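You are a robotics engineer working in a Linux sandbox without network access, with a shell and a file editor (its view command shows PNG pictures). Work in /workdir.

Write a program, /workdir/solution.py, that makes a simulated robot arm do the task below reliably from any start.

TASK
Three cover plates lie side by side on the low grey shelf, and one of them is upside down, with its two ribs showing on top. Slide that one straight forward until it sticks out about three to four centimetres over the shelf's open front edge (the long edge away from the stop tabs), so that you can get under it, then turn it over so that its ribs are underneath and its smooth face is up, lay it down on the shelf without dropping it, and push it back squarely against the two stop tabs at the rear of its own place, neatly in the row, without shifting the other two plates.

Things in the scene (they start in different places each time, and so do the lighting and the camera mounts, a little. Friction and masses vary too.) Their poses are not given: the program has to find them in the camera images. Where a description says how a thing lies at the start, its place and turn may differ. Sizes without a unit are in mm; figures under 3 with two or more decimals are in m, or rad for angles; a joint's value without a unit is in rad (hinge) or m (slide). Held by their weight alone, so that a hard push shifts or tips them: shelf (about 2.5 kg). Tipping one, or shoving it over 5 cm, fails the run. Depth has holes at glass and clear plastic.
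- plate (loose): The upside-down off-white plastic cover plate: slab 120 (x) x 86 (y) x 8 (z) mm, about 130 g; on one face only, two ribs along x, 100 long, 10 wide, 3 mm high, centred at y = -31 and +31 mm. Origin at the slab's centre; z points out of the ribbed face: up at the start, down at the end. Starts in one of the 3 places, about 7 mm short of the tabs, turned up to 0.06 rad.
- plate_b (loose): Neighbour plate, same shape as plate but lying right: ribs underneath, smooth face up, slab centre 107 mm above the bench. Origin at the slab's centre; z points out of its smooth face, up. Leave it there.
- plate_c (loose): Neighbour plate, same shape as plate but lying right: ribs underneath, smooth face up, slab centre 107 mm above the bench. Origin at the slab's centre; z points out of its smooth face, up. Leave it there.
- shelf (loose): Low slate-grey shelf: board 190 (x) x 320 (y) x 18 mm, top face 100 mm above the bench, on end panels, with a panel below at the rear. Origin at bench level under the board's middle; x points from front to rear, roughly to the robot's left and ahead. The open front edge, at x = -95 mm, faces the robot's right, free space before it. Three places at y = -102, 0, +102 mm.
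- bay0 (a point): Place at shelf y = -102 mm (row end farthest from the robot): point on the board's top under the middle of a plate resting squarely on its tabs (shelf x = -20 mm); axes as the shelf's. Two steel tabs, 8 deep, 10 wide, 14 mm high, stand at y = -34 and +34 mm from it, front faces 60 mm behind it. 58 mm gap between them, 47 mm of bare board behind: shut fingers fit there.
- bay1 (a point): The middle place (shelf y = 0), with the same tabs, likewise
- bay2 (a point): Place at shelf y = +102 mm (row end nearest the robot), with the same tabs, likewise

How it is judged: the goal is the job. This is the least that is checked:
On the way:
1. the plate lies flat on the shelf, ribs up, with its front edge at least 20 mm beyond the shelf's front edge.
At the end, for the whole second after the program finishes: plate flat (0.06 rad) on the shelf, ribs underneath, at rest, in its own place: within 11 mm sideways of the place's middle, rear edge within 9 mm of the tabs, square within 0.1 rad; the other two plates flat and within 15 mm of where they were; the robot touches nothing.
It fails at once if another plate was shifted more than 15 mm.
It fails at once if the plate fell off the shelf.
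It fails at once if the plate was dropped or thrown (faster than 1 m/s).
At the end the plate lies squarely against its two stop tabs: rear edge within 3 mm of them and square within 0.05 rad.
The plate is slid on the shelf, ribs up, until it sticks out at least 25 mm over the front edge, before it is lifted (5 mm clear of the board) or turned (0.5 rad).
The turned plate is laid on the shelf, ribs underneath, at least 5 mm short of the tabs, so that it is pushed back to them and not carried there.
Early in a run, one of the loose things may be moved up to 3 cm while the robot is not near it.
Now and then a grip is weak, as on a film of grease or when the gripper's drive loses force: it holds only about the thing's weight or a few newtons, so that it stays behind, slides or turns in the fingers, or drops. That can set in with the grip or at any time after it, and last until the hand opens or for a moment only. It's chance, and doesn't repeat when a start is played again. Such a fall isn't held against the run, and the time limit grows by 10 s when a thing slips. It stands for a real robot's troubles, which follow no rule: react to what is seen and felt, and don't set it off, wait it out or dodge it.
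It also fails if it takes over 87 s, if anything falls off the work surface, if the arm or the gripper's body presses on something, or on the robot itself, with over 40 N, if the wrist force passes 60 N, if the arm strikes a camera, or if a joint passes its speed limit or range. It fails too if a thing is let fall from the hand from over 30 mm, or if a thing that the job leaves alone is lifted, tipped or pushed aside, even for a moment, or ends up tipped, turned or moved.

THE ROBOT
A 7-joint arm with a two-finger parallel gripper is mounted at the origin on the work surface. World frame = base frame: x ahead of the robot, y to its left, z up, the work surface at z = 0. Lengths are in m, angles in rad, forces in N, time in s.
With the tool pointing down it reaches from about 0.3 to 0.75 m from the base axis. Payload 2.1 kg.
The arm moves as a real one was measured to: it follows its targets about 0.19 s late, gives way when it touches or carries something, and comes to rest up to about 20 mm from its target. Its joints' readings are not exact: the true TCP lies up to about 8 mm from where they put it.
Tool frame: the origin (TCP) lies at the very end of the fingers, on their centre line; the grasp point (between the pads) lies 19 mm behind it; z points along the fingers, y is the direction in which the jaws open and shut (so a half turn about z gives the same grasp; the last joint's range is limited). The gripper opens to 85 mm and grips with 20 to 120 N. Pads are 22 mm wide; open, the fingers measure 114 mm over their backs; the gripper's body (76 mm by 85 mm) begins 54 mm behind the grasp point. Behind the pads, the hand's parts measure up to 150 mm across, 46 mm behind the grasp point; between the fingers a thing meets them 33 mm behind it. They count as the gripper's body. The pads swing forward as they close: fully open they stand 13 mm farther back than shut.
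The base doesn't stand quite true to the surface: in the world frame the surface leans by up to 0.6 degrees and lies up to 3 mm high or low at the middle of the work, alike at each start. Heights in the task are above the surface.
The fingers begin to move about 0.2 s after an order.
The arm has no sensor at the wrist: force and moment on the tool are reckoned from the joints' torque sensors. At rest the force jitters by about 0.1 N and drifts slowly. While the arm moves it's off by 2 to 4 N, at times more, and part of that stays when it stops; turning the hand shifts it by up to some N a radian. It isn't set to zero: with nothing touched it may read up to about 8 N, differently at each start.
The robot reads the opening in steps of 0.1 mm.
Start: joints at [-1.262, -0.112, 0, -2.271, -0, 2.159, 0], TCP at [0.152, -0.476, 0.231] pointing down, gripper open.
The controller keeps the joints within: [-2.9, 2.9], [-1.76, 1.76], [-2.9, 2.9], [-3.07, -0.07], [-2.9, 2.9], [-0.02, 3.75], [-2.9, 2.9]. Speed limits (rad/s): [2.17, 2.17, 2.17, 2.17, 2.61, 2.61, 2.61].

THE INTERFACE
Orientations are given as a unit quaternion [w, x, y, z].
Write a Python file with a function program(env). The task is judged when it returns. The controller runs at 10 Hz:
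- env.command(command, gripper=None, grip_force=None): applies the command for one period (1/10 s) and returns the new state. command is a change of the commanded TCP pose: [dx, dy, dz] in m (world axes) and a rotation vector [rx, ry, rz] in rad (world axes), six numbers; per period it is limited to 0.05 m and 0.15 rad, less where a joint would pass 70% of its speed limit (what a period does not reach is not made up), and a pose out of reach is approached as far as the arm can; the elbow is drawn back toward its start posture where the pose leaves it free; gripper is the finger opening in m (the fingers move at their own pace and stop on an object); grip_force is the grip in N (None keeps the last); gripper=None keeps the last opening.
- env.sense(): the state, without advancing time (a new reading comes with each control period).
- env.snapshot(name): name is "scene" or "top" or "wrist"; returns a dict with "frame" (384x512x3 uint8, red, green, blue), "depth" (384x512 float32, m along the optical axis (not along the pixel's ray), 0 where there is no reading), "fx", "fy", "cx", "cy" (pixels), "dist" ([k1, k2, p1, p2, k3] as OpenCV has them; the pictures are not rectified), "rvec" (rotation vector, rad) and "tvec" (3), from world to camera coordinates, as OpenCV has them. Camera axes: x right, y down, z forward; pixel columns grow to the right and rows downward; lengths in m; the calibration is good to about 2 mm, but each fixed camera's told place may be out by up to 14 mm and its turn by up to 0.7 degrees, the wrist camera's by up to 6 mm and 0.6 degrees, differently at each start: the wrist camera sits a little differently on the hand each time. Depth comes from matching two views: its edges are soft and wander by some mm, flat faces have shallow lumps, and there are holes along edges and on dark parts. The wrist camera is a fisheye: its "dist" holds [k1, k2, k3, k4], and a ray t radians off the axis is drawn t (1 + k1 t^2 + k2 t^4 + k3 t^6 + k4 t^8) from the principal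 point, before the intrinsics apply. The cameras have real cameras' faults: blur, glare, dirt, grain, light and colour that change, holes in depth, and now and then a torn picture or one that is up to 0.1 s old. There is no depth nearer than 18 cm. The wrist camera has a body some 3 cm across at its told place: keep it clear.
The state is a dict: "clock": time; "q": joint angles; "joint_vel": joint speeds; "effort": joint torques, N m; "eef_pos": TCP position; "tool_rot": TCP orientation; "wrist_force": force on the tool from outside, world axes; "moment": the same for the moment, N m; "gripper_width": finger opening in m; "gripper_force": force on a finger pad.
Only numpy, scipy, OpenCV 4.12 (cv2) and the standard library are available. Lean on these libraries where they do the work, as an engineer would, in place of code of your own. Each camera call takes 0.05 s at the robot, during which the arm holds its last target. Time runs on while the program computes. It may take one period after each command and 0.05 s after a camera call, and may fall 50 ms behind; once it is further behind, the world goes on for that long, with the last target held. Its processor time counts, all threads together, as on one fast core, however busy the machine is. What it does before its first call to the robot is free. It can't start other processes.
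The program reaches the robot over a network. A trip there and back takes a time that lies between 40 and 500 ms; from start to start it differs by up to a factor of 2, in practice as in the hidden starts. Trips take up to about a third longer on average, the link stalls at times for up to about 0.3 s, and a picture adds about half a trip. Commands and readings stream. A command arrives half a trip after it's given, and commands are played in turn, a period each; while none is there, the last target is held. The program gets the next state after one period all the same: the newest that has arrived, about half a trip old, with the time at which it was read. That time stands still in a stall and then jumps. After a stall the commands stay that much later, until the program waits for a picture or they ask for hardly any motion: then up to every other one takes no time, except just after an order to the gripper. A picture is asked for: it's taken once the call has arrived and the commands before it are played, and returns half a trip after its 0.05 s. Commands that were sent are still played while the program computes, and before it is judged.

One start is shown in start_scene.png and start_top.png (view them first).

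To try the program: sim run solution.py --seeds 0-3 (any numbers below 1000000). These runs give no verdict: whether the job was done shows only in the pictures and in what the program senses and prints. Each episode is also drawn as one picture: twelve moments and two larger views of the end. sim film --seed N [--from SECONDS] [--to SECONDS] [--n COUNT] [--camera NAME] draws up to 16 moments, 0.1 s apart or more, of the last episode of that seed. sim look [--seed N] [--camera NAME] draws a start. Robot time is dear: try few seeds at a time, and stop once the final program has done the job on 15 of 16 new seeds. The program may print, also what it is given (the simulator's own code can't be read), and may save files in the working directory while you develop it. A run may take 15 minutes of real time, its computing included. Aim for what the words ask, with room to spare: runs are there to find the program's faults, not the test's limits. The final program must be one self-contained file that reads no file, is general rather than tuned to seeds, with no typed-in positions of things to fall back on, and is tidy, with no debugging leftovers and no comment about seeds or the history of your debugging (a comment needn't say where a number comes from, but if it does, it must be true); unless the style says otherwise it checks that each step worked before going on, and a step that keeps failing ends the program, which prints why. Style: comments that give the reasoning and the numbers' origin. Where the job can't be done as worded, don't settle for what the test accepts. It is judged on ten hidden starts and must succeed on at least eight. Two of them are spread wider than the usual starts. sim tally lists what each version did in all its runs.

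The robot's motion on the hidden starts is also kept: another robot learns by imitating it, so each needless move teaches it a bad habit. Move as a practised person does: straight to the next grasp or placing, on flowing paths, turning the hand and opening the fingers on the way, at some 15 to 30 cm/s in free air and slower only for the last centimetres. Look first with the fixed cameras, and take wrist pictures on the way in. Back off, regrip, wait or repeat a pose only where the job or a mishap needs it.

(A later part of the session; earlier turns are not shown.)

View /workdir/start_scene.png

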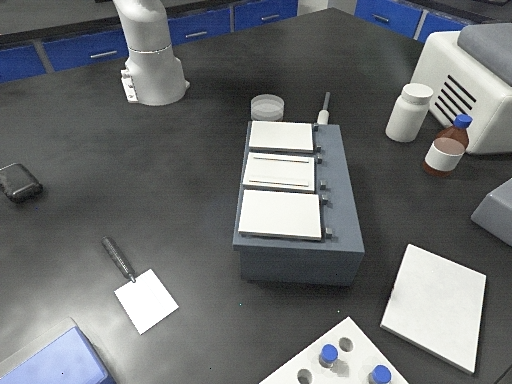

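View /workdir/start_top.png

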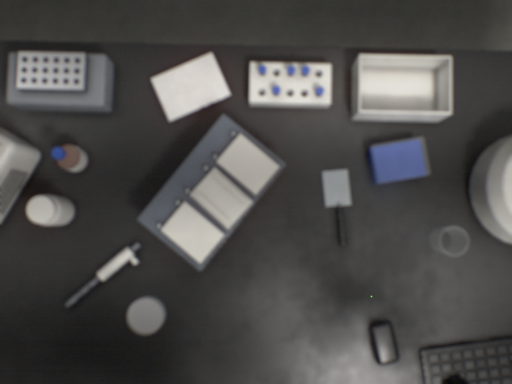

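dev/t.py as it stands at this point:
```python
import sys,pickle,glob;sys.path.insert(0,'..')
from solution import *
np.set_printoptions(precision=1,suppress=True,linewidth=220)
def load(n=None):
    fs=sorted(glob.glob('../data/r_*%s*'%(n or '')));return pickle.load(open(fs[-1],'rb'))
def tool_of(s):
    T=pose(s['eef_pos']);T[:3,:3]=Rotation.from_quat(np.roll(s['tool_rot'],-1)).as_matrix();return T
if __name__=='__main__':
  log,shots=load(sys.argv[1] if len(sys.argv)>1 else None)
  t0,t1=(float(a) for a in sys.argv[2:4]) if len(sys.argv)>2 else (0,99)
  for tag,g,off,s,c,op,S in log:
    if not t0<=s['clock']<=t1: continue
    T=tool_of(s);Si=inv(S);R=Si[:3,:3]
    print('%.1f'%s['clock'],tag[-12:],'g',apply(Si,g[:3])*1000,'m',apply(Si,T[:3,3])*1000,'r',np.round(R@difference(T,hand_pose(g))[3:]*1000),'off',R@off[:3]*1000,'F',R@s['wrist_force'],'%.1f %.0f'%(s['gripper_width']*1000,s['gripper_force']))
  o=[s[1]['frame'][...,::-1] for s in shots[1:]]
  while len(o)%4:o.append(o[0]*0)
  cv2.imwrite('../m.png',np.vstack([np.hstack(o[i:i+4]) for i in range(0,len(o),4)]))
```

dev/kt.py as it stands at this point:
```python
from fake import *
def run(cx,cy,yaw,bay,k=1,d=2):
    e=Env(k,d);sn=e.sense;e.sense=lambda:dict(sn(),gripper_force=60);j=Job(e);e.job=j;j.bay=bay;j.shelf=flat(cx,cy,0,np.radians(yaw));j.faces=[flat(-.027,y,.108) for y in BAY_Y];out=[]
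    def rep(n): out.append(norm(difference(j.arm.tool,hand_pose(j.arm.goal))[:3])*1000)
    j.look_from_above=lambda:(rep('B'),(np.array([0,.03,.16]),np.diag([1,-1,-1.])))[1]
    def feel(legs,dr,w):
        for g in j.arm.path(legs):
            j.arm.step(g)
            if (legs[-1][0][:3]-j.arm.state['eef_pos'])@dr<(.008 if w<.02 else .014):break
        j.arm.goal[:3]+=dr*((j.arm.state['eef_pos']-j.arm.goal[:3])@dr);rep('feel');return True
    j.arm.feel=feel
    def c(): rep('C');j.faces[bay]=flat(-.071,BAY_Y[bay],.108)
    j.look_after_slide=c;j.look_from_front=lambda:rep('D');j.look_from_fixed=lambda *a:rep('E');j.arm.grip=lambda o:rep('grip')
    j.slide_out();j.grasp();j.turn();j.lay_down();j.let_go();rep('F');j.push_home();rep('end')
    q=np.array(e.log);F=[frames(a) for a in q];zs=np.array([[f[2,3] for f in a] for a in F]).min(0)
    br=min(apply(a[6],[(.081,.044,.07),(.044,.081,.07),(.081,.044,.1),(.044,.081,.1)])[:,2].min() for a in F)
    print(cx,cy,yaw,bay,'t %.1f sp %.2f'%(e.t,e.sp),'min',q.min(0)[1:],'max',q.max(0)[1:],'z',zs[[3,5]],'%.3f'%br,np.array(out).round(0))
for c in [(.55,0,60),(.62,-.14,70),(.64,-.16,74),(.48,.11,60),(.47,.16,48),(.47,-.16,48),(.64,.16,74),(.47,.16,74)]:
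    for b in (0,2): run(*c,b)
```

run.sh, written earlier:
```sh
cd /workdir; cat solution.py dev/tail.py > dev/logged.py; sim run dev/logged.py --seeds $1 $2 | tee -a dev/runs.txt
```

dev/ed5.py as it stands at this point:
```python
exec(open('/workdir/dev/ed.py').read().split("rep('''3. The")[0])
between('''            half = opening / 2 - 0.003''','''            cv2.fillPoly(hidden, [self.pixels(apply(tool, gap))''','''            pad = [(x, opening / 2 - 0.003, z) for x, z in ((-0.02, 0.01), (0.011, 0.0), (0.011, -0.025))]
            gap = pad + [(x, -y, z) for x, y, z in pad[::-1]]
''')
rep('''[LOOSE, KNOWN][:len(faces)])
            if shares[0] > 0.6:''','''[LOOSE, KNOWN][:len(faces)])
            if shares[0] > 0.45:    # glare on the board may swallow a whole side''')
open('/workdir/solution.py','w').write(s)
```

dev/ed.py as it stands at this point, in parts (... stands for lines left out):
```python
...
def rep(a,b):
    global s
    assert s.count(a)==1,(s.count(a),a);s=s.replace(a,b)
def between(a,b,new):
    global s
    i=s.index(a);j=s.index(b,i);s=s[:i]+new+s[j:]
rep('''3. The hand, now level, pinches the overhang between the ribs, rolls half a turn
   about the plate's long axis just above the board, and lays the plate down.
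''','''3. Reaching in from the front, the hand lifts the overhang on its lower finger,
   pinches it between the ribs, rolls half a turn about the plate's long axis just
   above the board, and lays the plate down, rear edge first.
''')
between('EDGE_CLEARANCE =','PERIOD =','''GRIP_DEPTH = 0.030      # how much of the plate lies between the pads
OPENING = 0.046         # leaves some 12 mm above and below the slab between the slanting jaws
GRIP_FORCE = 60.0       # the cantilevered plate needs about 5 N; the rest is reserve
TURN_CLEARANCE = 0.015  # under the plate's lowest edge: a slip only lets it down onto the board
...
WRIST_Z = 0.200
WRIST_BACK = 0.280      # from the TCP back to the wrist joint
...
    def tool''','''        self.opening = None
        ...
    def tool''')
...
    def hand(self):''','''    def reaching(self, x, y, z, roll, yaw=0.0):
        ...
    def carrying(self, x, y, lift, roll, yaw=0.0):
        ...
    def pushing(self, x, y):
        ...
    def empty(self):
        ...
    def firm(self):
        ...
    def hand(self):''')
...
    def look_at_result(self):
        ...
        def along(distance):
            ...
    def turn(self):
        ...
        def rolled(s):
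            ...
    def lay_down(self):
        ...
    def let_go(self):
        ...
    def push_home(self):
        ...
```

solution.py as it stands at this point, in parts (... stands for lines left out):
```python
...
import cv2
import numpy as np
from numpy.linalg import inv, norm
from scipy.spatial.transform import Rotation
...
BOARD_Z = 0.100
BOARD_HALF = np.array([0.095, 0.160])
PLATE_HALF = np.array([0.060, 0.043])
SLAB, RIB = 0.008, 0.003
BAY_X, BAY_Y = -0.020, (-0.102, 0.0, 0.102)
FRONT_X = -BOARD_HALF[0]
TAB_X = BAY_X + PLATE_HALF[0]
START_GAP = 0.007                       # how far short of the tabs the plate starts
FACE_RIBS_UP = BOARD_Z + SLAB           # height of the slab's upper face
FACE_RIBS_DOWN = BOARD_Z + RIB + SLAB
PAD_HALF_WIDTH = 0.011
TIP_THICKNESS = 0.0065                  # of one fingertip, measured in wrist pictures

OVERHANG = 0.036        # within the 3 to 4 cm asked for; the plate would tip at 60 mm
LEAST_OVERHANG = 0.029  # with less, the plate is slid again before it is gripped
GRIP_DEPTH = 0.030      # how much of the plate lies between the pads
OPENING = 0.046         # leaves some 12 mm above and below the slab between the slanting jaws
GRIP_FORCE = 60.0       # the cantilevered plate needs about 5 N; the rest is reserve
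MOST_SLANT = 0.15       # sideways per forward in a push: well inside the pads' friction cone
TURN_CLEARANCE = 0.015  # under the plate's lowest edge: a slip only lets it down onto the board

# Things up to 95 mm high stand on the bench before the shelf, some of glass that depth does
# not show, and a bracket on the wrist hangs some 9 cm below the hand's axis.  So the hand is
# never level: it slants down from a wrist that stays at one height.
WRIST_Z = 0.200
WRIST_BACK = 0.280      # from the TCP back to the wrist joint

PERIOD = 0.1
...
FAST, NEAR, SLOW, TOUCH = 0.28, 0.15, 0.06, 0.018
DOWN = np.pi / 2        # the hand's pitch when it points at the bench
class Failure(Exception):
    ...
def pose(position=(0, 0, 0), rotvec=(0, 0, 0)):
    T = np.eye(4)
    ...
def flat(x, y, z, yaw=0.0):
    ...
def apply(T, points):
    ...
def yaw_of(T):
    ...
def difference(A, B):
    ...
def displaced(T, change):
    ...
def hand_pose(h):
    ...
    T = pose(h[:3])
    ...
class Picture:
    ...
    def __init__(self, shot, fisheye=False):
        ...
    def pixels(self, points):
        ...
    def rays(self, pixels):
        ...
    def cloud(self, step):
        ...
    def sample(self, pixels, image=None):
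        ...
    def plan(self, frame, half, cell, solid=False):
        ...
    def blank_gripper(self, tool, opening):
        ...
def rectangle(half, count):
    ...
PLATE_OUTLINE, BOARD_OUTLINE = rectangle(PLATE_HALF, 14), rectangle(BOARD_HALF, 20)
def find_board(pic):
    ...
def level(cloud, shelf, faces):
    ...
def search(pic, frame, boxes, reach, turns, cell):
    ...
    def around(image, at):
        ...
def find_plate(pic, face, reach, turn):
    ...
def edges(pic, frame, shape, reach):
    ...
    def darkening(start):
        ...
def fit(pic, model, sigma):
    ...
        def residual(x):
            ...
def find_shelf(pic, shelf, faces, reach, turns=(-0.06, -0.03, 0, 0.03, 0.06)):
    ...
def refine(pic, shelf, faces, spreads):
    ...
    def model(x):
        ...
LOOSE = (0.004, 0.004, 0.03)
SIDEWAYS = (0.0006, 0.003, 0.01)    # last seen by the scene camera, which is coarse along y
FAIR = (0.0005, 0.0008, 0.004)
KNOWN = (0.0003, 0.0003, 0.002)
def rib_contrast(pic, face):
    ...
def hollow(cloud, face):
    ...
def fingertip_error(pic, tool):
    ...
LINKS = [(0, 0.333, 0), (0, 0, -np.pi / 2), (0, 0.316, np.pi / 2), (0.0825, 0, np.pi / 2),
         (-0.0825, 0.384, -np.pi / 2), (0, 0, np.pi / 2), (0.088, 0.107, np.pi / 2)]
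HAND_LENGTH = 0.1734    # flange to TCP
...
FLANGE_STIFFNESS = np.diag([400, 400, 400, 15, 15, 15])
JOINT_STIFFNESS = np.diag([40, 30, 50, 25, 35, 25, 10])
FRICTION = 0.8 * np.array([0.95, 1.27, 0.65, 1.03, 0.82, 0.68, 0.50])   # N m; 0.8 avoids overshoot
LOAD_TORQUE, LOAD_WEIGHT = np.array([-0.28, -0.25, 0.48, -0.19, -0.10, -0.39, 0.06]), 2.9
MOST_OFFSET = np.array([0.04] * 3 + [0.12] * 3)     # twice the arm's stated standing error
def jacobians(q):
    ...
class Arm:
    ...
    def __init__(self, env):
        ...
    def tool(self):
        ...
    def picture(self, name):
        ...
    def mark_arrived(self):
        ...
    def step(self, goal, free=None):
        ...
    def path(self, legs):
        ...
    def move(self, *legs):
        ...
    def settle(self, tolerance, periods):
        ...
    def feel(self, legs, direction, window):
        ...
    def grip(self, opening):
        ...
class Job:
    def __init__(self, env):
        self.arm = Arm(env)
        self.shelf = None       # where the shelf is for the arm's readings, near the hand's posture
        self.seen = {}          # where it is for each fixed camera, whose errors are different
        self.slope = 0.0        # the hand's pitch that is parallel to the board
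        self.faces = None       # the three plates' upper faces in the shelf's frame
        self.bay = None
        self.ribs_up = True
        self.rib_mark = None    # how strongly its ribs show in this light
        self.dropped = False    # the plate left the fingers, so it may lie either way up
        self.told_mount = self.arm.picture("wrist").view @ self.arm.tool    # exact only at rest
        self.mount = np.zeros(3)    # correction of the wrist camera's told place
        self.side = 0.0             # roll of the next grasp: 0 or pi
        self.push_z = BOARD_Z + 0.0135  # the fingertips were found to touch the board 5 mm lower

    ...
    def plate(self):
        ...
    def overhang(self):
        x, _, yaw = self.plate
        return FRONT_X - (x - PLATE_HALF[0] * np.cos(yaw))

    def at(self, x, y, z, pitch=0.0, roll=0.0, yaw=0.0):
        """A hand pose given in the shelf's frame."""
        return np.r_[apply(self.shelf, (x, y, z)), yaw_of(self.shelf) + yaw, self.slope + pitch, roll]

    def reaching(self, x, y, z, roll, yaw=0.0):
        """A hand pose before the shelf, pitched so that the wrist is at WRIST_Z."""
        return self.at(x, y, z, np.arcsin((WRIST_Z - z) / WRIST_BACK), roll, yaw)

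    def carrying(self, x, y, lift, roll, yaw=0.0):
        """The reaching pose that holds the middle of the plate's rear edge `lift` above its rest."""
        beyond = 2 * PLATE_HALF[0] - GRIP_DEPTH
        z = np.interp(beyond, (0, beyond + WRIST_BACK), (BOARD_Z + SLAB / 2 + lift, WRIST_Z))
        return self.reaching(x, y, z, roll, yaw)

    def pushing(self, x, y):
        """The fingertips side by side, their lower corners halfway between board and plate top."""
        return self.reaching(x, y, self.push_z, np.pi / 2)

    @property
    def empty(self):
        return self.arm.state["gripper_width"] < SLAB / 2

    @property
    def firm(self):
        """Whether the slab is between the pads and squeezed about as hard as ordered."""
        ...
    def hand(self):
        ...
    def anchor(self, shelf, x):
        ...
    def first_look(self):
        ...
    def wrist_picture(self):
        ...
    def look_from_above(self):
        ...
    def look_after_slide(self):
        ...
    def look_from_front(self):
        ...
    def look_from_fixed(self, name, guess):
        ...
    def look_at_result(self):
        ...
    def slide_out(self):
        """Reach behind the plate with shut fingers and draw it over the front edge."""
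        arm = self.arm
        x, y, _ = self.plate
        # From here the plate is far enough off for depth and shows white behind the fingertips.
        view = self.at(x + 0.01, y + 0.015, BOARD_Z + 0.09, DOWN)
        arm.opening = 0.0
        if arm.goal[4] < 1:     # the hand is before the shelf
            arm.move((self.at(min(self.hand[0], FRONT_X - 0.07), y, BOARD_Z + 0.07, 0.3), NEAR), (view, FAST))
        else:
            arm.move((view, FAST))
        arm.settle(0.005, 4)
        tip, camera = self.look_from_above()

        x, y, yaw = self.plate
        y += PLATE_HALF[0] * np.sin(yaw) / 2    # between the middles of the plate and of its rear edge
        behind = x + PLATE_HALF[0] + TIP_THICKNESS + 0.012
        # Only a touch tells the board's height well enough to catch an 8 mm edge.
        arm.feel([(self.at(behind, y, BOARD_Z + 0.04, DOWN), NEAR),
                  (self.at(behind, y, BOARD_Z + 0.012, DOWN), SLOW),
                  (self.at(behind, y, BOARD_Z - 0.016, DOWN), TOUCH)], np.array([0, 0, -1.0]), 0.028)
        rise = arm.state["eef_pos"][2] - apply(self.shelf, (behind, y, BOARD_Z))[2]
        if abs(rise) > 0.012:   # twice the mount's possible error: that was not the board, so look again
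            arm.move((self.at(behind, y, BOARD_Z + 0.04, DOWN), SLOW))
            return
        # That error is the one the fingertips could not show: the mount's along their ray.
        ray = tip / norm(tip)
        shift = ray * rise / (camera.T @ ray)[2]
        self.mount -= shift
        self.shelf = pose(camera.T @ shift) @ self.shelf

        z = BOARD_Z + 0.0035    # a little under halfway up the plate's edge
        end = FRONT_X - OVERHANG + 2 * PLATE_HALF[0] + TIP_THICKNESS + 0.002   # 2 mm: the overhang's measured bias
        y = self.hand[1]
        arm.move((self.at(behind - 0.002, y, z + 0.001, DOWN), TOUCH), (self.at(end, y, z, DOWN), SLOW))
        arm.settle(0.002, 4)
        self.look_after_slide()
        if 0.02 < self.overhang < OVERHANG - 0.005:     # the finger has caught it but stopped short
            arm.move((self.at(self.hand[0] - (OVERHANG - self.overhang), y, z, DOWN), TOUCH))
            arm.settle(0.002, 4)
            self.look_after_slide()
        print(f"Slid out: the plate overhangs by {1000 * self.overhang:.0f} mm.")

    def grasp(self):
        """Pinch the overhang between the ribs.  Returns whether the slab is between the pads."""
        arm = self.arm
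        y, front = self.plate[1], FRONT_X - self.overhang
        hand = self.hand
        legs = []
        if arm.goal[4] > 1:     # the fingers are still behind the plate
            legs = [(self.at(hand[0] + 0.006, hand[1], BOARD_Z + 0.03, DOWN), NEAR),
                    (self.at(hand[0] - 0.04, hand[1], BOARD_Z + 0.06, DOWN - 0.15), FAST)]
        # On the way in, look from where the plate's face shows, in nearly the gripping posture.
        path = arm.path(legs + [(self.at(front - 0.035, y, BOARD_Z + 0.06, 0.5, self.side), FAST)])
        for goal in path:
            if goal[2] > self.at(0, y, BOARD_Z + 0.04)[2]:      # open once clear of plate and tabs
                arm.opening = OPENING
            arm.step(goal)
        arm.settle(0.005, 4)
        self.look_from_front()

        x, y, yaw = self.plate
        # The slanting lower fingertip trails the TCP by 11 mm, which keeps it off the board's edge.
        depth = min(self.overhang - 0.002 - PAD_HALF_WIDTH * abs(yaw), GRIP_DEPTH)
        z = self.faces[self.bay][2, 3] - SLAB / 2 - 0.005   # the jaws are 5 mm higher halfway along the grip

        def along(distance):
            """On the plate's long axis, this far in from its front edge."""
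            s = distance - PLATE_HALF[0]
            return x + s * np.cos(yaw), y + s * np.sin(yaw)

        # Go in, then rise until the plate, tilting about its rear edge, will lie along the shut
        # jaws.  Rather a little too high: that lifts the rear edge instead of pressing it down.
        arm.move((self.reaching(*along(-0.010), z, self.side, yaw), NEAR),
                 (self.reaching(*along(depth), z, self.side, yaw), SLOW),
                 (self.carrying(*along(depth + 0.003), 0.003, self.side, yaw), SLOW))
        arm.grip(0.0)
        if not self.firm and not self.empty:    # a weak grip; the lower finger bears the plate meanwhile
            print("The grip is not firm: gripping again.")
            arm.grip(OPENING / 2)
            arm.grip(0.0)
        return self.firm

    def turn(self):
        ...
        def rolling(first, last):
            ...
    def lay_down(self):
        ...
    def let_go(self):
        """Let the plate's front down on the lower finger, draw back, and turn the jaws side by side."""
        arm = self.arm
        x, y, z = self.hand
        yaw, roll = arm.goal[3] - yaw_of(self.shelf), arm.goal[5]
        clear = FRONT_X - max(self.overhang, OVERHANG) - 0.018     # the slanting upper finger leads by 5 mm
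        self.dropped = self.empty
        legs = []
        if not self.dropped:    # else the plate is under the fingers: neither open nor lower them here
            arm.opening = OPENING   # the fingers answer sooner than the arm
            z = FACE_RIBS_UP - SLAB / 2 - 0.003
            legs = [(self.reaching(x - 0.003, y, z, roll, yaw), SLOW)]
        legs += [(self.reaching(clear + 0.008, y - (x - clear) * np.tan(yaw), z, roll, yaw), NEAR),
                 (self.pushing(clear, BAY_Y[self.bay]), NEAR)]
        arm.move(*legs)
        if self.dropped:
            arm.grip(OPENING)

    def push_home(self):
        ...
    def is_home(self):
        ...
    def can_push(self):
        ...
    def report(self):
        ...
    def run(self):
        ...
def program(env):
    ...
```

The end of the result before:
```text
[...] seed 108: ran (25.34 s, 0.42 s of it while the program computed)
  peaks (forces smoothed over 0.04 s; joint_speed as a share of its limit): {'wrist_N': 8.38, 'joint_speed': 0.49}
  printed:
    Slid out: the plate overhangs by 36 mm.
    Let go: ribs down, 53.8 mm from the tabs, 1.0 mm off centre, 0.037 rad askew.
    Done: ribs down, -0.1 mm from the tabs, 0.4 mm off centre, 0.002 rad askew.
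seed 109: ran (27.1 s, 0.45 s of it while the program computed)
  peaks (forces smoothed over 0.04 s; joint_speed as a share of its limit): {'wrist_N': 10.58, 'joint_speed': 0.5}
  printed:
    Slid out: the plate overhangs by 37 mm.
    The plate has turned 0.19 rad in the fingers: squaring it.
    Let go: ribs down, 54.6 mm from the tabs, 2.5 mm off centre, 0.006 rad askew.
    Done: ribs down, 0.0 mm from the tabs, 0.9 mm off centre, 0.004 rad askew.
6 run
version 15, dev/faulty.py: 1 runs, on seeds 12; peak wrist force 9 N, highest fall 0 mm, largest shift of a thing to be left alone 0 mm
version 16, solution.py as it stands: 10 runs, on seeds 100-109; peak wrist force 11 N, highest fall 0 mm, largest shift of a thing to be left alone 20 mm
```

```bash
cd /workdir; sim --help; sim tally --help; sim film --help; ls pics | grep -E "_10[0-9]"
```

```text
usage: sim [-h] {run,look,film,tally} ...

positional arguments:
  {run,look,film,tally}

options:
  -h, --help            show this help message and exit
usage: sim tally [-h] [program]

positional arguments:
  program

options:
  -h, --help  show this help message and exit
usage: sim film [-h] [--seed SEED] [--from START] [--to STOP] [--n N]
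                [--camera CAMERA]

options:
  -h, --help       show this help message and exit
  --seed SEED
  --from START
  --to STOP
  --n N
  --camera CAMERA
film_61_100.png
film_61_101.png
film_61_102.png
film_61_103.png
film_67_104.png
film_67_105.png
film_67_106.png
film_67_107.png
film_67_108.png
film_67_109.png
```

```bash
cd /workdir; for s in 100 101 102 103 104 105 106 107 108 109; do sim film --seed $s --n 16 --camera top; done; python3 -c "
import cv2,glob
print(cv2.imread(sorted(glob.glob('pics/part_*_100.png'))[-1]).shape)"
```

```text
picture: /workdir/pics/part_2_100.png
picture: /workdir/pics/part_3_101.png
picture: /workdir/pics/part_4_102.png
picture: /workdir/pics/part_5_103.png
picture: /workdir/pics/part_6_104.png
picture: /workdir/pics/part_7_105.png
picture: /workdir/pics/part_8_106.png
picture: /workdir/pics/part_9_107.png
picture: /workdir/pics/part_10_108.png
picture: /workdir/pics/part_11_109.png
(900, 1200, 3)
```

```bash
cd /workdir; cat > dev/dd.py <<'E'
import cv2,glob,sys,numpy as np
o=[]
for s in sys.argv[1:]:
    im=cv2.imread(sorted(glob.glob('/workdir/pics/part_*_%s.png'%s))[-1]);a=cv2.cvtColor(im[:225,:300],6);b=cv2.cvtColor(im[675:,900:],6)
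    t=cv2.resize(np.dstack([a,b,b]),None,fx=1.7,fy=1.7,interpolation=2);t=(255*(t/255.)**.7).astype('uint8');cv2.putText(t,s,(5,50),0,.7,(0,0,255),2);o.append(t)
while len(o)%4:o.append(o[0]*0)
cv2.imwrite('/workdir/m.png',np.vstack([np.hstack(o[i:i+4]) for i in range(0,len(o),4)]))
E
python3 dev/dd.py 100 101 102 103 104 105 106 107 108 109
```

View /workdir/m.png

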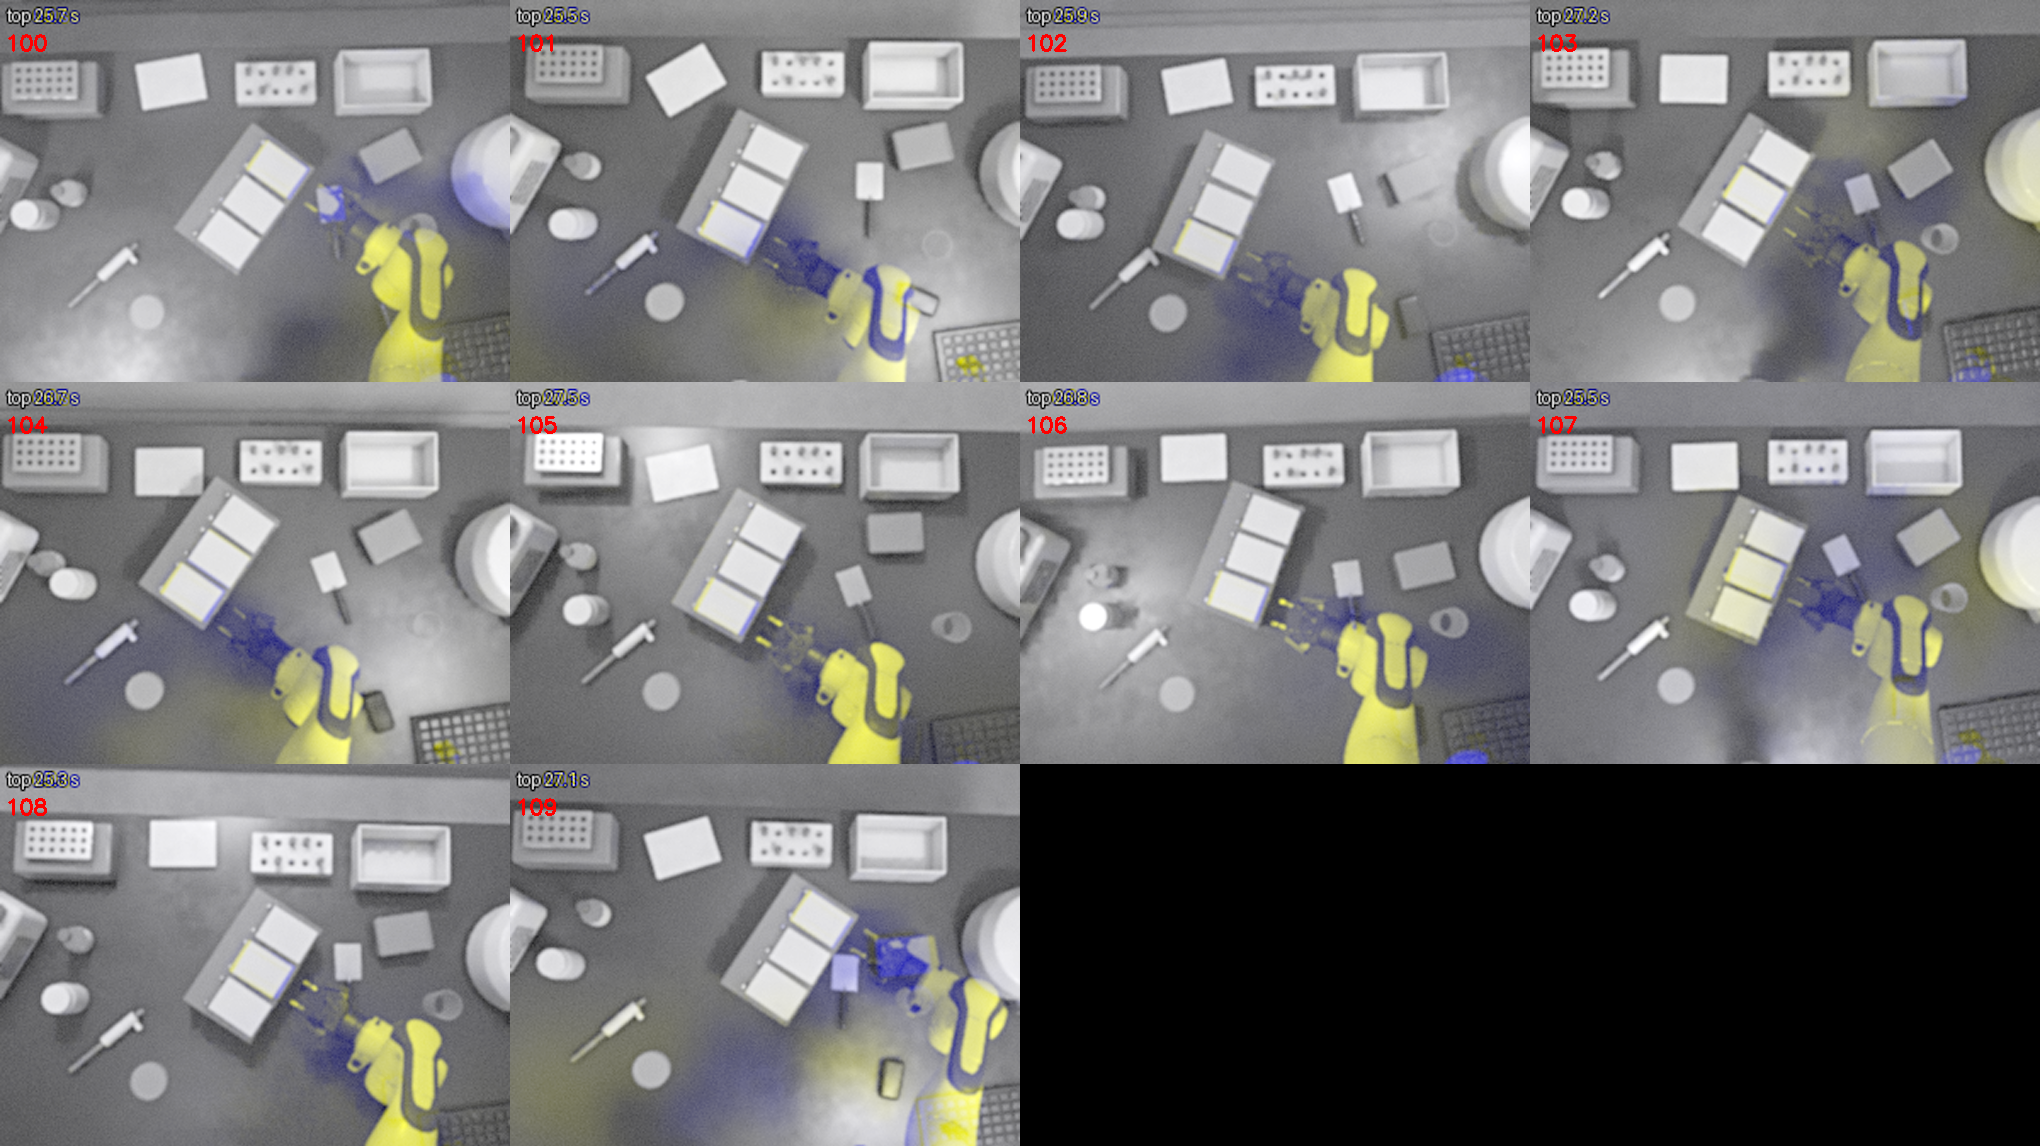

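```bash
cd /workdir; sim film --seed 109 --from 9.5 --to 24.5 --n 16 --camera scene; sim look --seed 109 --camera top
```

View /workdir/pics/film_67_109.png

```text
picture: /workdir/pics/part_12_109.png
picture: /workdir/pics/look_10.png
```

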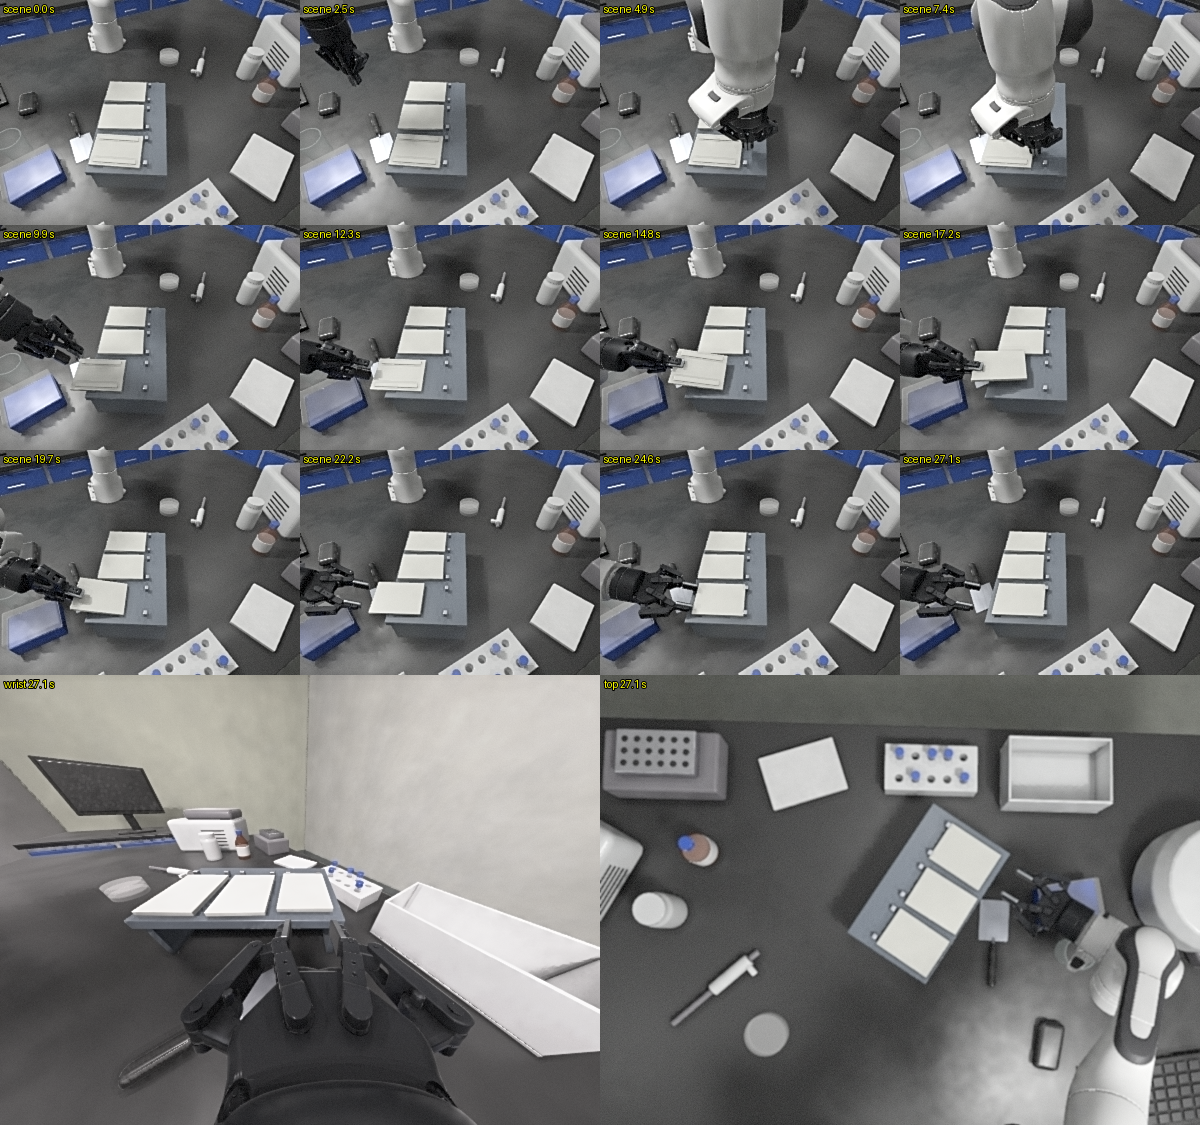

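View /workdir/pics/part_12_109.png

View /workdir/pics/part_11_109.png

View /workdir/pics/look_10.png

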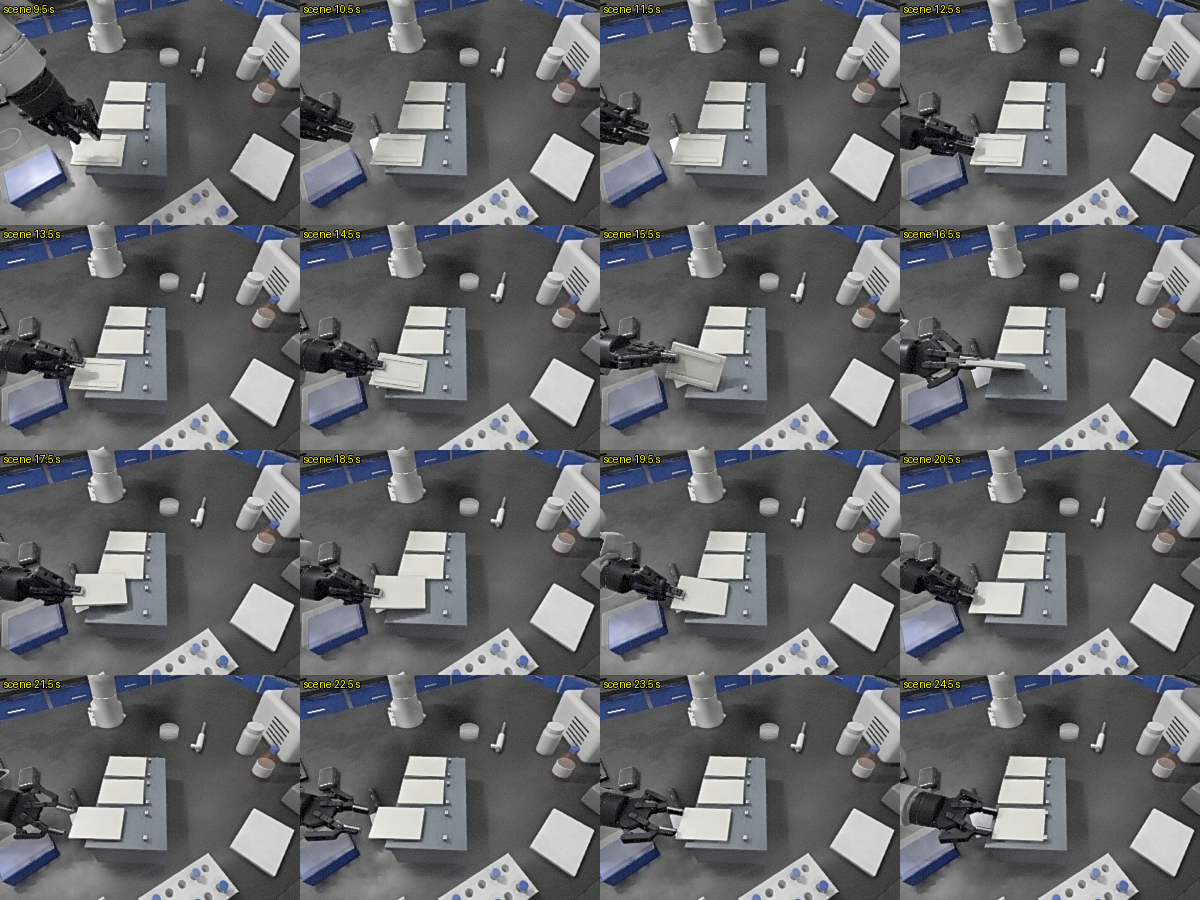

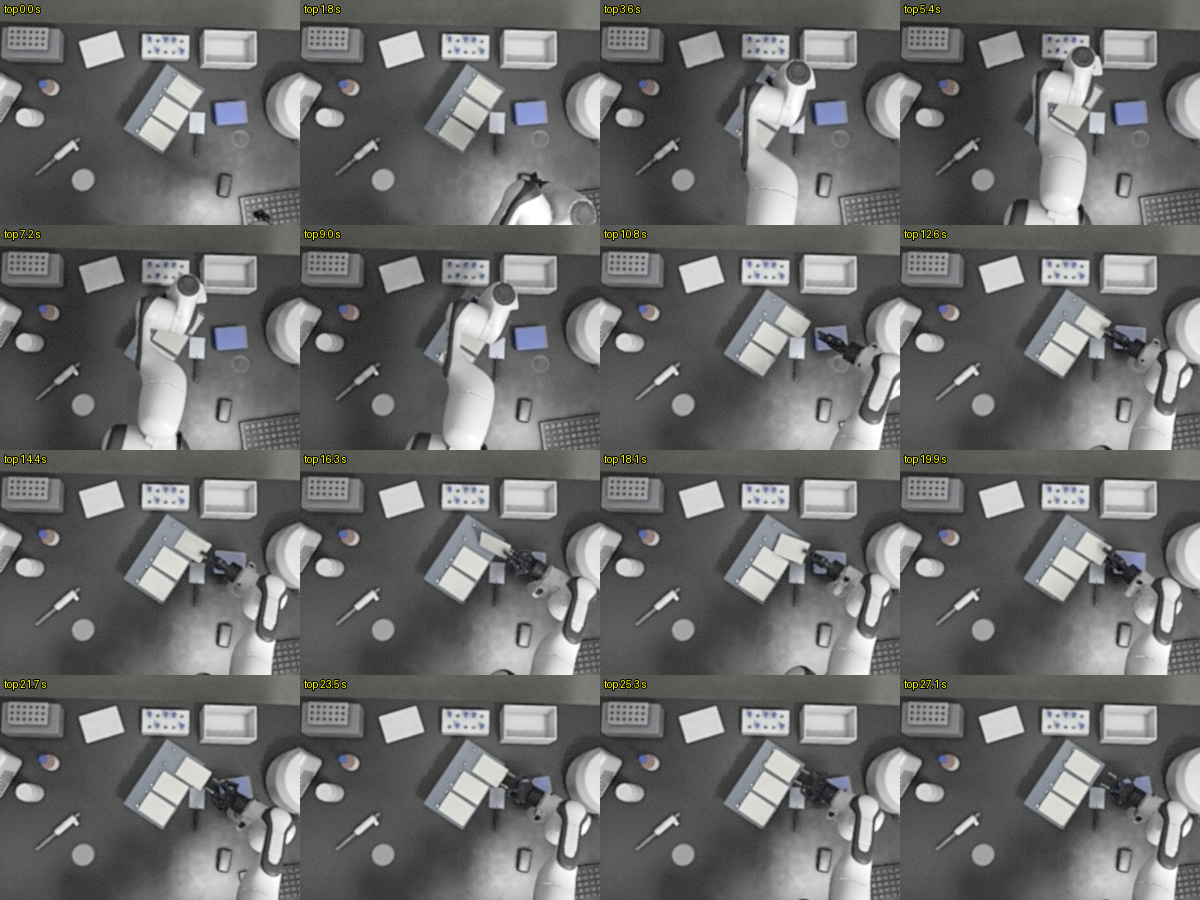

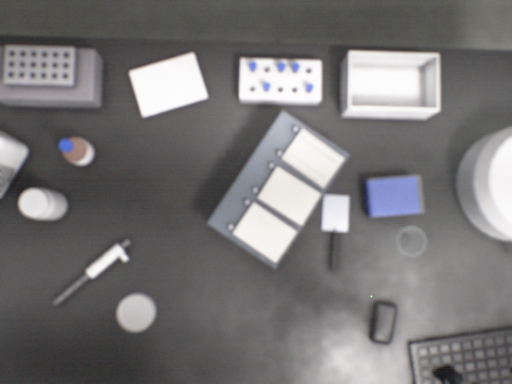

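```bash
cd /workdir/dev; cat > tub.py <<'E'
from t import *
for f in sorted(glob.glob('../data/g_*'))[:8]:
    d=pickle.load(open(f,'rb'));c=Picture(d['top']).cloud(1)
    c=c[(c[:,0]>.3)&(c[:,0]<.7)&(c[:,1]<-.5)&(c[:,2]>.05)]
    out=[]
    for z in(.05,.1,.15,.2,.25,.3):
        k=c[(c[:,2]>z)&(c[:,2]<z+.05)]
        if len(k)>30: i=np.argsort(-k[:,1])[5:25];out.append((z,np.round(k[i,:2].mean(0)*1000)))
    print(np.percentile(c[:,2],99)*1000,out)
E
python3 tub.py
```

```text
147.07228940748655 [(0.05, array([ 595., -582.])), (0.1, array([ 592., -584.]))]
165.56126111306835 [(0.05, array([ 612., -606.])), (0.1, array([ 615., -606.])), (0.15, array([ 601., -621.]))]
168.99633446887358 [(0.05, array([ 614., -595.])), (0.1, array([ 611., -596.])), (0.15, array([ 604., -612.]))]
155.32078572787992 [(0.05, array([ 588., -596.])), (0.1, array([ 593., -601.])), (0.15, array([ 596., -624.]))]
137.0438982642828 [(0.05, array([ 576., -594.])), (0.1, array([ 582., -597.]))]
154.0174116326842 [(0.05, array([ 569., -595.])), (0.1, array([ 571., -597.])), (0.15, array([ 601., -625.]))]
148.13505580889222 [(0.05, array([ 602., -600.])), (0.1, array([ 611., -600.]))]
157.8004585691785 [(0.05, array([ 612., -593.])), (0.1, array([ 627., -596.])), (0.15, array([ 598., -619.]))]
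```

```bash
cd /workdir; cp solution.py dev/v16.py; cat > dev/ed8.py <<'E'
exec(open('/workdir/dev/ed.py').read().split("rep('''3. The")[0])
between("GRIP_DEPTH =","GRIP_FORCE =",'''GRIP_DEPTH = 0.025      # how much of the plate comes to lie between the pads
OPENING = 0.046         # leaves 7 mm below and 11 mm above the slab between the slanting jaws
''')
between("# Things up to 95","PERIOD =",'''# Things stand on the bench before the shelf, some of them clear, which depth does not show:
# a box about 65 mm high and a beaker of 95 mm.  The lower finger's knuckle hangs 7 cm below the
# hand's axis and a bracket on the wrist some 9 cm, so the hand always slants down at the plate.
REACH_PITCH = 0.55      # going in and out: keeps the knuckle above 70 mm
PUSH_PITCH = 0.45       # keeps the bracket above 120 mm
WRIST_Z = 0.220         # with the plate held, the hand pitches about a wrist at this height
WRIST_BACK = 0.280      # from the TCP back to the wrist joint

''')
between("    def reaching(","    @property\n    def empty",'''    def carrying(self, x, y, lift, roll, yaw=0.0):
        """The hand pose that holds the middle of the plate's rear edge `lift` above its rest."""
        beyond = 2 * PLATE_HALF[0] - GRIP_DEPTH
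        rear = BOARD_Z + SLAB / 2 + lift
        sine = (WRIST_Z - rear) / (beyond + WRIST_BACK)
        return self.at(x, y, rear + beyond * sine, np.arcsin(sine), roll, yaw)

    def pushing(self, x, y):
        """The fingertips side by side, their lower corners halfway between board and plate top."""
        return self.at(x, y, self.push_z, PUSH_PITCH, np.pi / 2)

''')
rep("self.push_z = BOARD_Z + 0.0135  # the fingertips were found to touch the board 5 mm lower","self.push_z = BOARD_Z + 0.0125  # the fingertips' lower corners hang about 7.5 mm below the TCP")
rep("BOARD_Z + 0.07, 0.3), NEAR), (view, FAST))","BOARD_Z + 0.07, REACH_PITCH), NEAR), (view, FAST))")
rep('''            arm.move((self.at(min(self.hand[0], FRONT_X - 0.07), y, BOARD_Z + 0.07, REACH_PITCH), NEAR), (view, FAST))''',
'''            arm.move((self.at(min(self.hand[0], FRONT_X - 0.07), y, BOARD_Z + 0.07, REACH_PITCH), NEAR),
                     (view, FAST))''')
rep("BOARD_Z + 0.06, 0.5, self.side)","BOARD_Z + 0.06, REACH_PITCH, self.side)")
between("        # The slanting lower fingertip trails","        def along",'''        # The slanting lower fingertip trails the TCP by 15 mm, which keeps it off the board's edge.
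        depth = min(self.overhang - PAD_HALF_WIDTH * abs(yaw), OVERHANG)
        z = self.faces[self.bay][2, 3] - 0.010      # shares out the room above and below the slab

''')
between("        # Go in, then rise","        arm.grip(0.0)\n        if not self.firm",'''        # Go in, then scoop up until the plate, tilting about its rear edge, will lie along the shut
        # jaws; the lower pad swings forward meanwhile, so the TCP comes back 5 mm.  Rather a
        # little too high: that lifts the rear edge instead of pressing it down.
        arm.move((self.at(*along(0.0), z + 0.012, REACH_PITCH, self.side, yaw), NEAR),
                 (self.at(*along(depth), z, REACH_PITCH, self.side, yaw), SLOW),
                 (self.carrying(*along(depth - 0.005), 0.003, self.side, yaw), SLOW))
''')
between("        clear = FRONT_X - max","        arm.move(*legs)\n        if self.dropped",'''        clear = FRONT_X - max(self.overhang, OVERHANG) - 0.014     # room for the fingers to roll in
        self.dropped = self.empty
        legs = []
        if not self.dropped:    # else the plate is under the fingers: neither open nor lower them here
            # The scoop in reverse; the fingers answer sooner than the arm.
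            arm.opening = OPENING
            z = FACE_RIBS_DOWN - 0.011
            legs = [(self.at(x + 0.005, y, z, REACH_PITCH, roll, yaw), SLOW)]
        legs += [(self.at(clear + 0.008, y - (x - clear) * np.tan(yaw), z + 0.012, REACH_PITCH, roll, yaw), NEAR),
                 (self.pushing(clear, BAY_Y[self.bay]), NEAR)]
''')
open('/workdir/solution.py','w').write(s)
E
python3 dev/ed8.py; grep -n reaching solution.py; awk 'length>120{print FNR": "length}' solution.py; cd dev; sed -i 's/^for c in .*/for c in [(.55,0,60),(.55,-.13,57),(.6,-.14,68),(.51,.14,52),(.49,.14,66)]:/' kt.py; python3 kt.py; cd ..;  (cat solution.py dev/tail.py) > dev/logged.py; sh dev/run.sh 109,101; sim tally | tail -2
```

```text
Slid out: the plate overhangs by 36 mm.
seed 109: ran (26.82 s, 0.51 s of it while the program computed)
  peaks (forces smoothed over 0.04 s; joint_speed as a share of its limit): {'wrist_N': 10.07, 'joint_speed': 0.5}
  printed:
    0.6 first_look bay 0 S (573.2 -129.8 -10.2 0.998) P (-27.4 -102.7 108.0 -0.036) up [1. 1. 1.] 
    3.6 look_from_above bay 0 S (575.5 -152.9 -1.2 1.005) P (-27.4 -103.5 108.0 -0.035) up [1. 1. 1.] [ 6.1  1.3 -0.6]
    6.0    feel True [  51.  -105.3  103.1] w 0.0 f 3.3
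    8.2 look_after_slide bay 0 S (573.8 -152.1 2.0 1.005) P (-70.9 -103.5 108.0 -0.007) up [0.97 0.89] [6.3 2.  3. ]
    Slid out: the plate overhangs by 36 mm.
    11.0 look_from_front bay 0 S (564.7 -147.8 -6.0 1.013) P (-70.8 -103.0 108.0 -0.004) up [1. 1. 1.] 
    13.9    grip None [-101.  -103.3  134.4] w 6.8 f 59.2
    17.7 look_from_fixed bay 0 S (564.7 -147.8 -6.0 1.013) P (-66.3 -102.5 142.2 -0.019) dn [0.98 1.   1.  ] 
    19.0    feel True [ -97.7 -109.2  134.6] w 6.8 f 59.3
    21.9 look_from_fixed bay 0 S (564.7 -147.8 -6.0 1.013) P (-74.1 -102.7 111.0 0.001) dn [0.89 1.   1.  ] 
    Let go: ribs down, 54.1 mm from the tabs, 0.7 mm off centre, 0.001 rad askew.
    22.1 look_from_front bay 0 S (570.2 -148.8 -3.1 1.010) P (-73.9 -102.5 111.0 -0.003) dn [1. 1. 1.] 
    24.5    feel True [ -75.8 -102.4  112.7] w 46.0 f 1.7
    25.4 look_from_fixed bay 0 S (570.2 -148.8 -3.1 1.010) P (-20.1 -102.2 111.0 0.003) dn [0.98 1.   1.  ] 
    Done: ribs down, 0.1 mm from the tabs, 0.2 mm off centre, 0.003 rad askew.
    /workdir/data/r_221401_738.pkl
seed 101: ran (26.15 s, 0.38 s of it while the program computed)
  peaks (forces smoothed over 0.04 s; joint_speed as a share of its limit): {'wrist_N': 10.66, 'joint_speed': 0.51}
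  printed:
    0.5 first_look bay 2 S (561.0 -0.8 -6.0 1.116) P (-26.9 103.5 108.0 -0.021) up [1. 1. 1.] 
    3.6 look_from_above bay 2 S (563.5 -9.6 -0.2 1.129) P (-27.3 100.6 108.0 -0.021) up [1.] [ 1.3  5.4 -1. ]
    5.7    feel True [ 51.   99.2 102.2] w 0.0 f 3.5
    7.7 look_after_slide bay 2 S (562.2 -9.1 2.0 1.129) P (-71.6 99.9 108.0 -0.011) up [0.88] [1.4 6.  1.6]
    Slid out: the plate overhangs by 37 mm.
    10.6 look_from_front bay 2 S (549.1 -7.3 -4.5 1.127) P (-71.4 99.8 108.0 -0.003) up [0.29 1.   1.  ] 
    13.4    grip None [-100.8   98.4  134.8] w 6.7 f 60.3
    17.2 look_from_fixed bay 2 S (549.1 -7.3 -4.5 1.127) P (-66.8 100.1 142.3 -0.031) dn [1.   1.   0.96] 
    18.4    feel True [-99.8  95.5 135.8] w 6.7 f 60.4
    21.2 look_from_fixed bay 2 S (549.1 -7.3 -4.5 1.127) P (-74.7 101.9 111.0 -0.018) dn [1. 1. 1.] 
    Let go: ribs down, 54.7 mm from the tabs, 0.1 mm off centre, 0.018 rad askew.
    21.4 look_from_front bay 2 S (552.3 -4.7 -1.8 1.128) P (-74.4 101.4 111.0 -0.019) dn [0.89 1.   1.  ] 
    23.7    feel True [-74.8 100.7 113.3] w 46.0 f 2.7
    24.7 look_from_fixed bay 2 S (552.3 -4.7 -1.8 1.128) P (-19.5 103.9 111.0 -0.004) dn [1. 1. 1.] 
    Done: ribs down, -0.5 mm from the tabs, 1.9 mm off centre, 0.004 rad askew.
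    /workdir/data/r_221401_209.pkl
seed 101 drawn, picture: /workdir/pics/film_69_101.png
seed 109 drawn, picture: /workdir/pics/film_69_109.png
2 run
version 17, dev/logged.py: 2 runs, on seeds 101,109; peak wrist force 11 N, highest fall 0 mm, largest shift of a thing to be left alone 0 mm
The program as it stands hasn't run.
Traceback (most recent call last):
  File "/workdir/dev/kt.py", line 19, in <module>
    for b in (0,2): run(*c,b)
                    ~~~^^^^^^
  File "/workdir/dev/kt.py", line 14, in run
    j.slide_out();j.grasp();j.turn();j.lay_down();j.let_go();rep('F');j.push_home();rep('end')
                                                                      ~~~~~~~~~~~^^
  File "/workdir/dev/../solution.py", line 945, in push_home
    self.look_at_result()
    ~~~~~~~~~~~~~~~~~~~^^
  File "/workdir/dev/../solution.py", line 769, in look_at_result
    raise Failure("the plate is no longer to be seen on the shelf")
solution.Failure: the plate is no longer to be seen on the shelf
```

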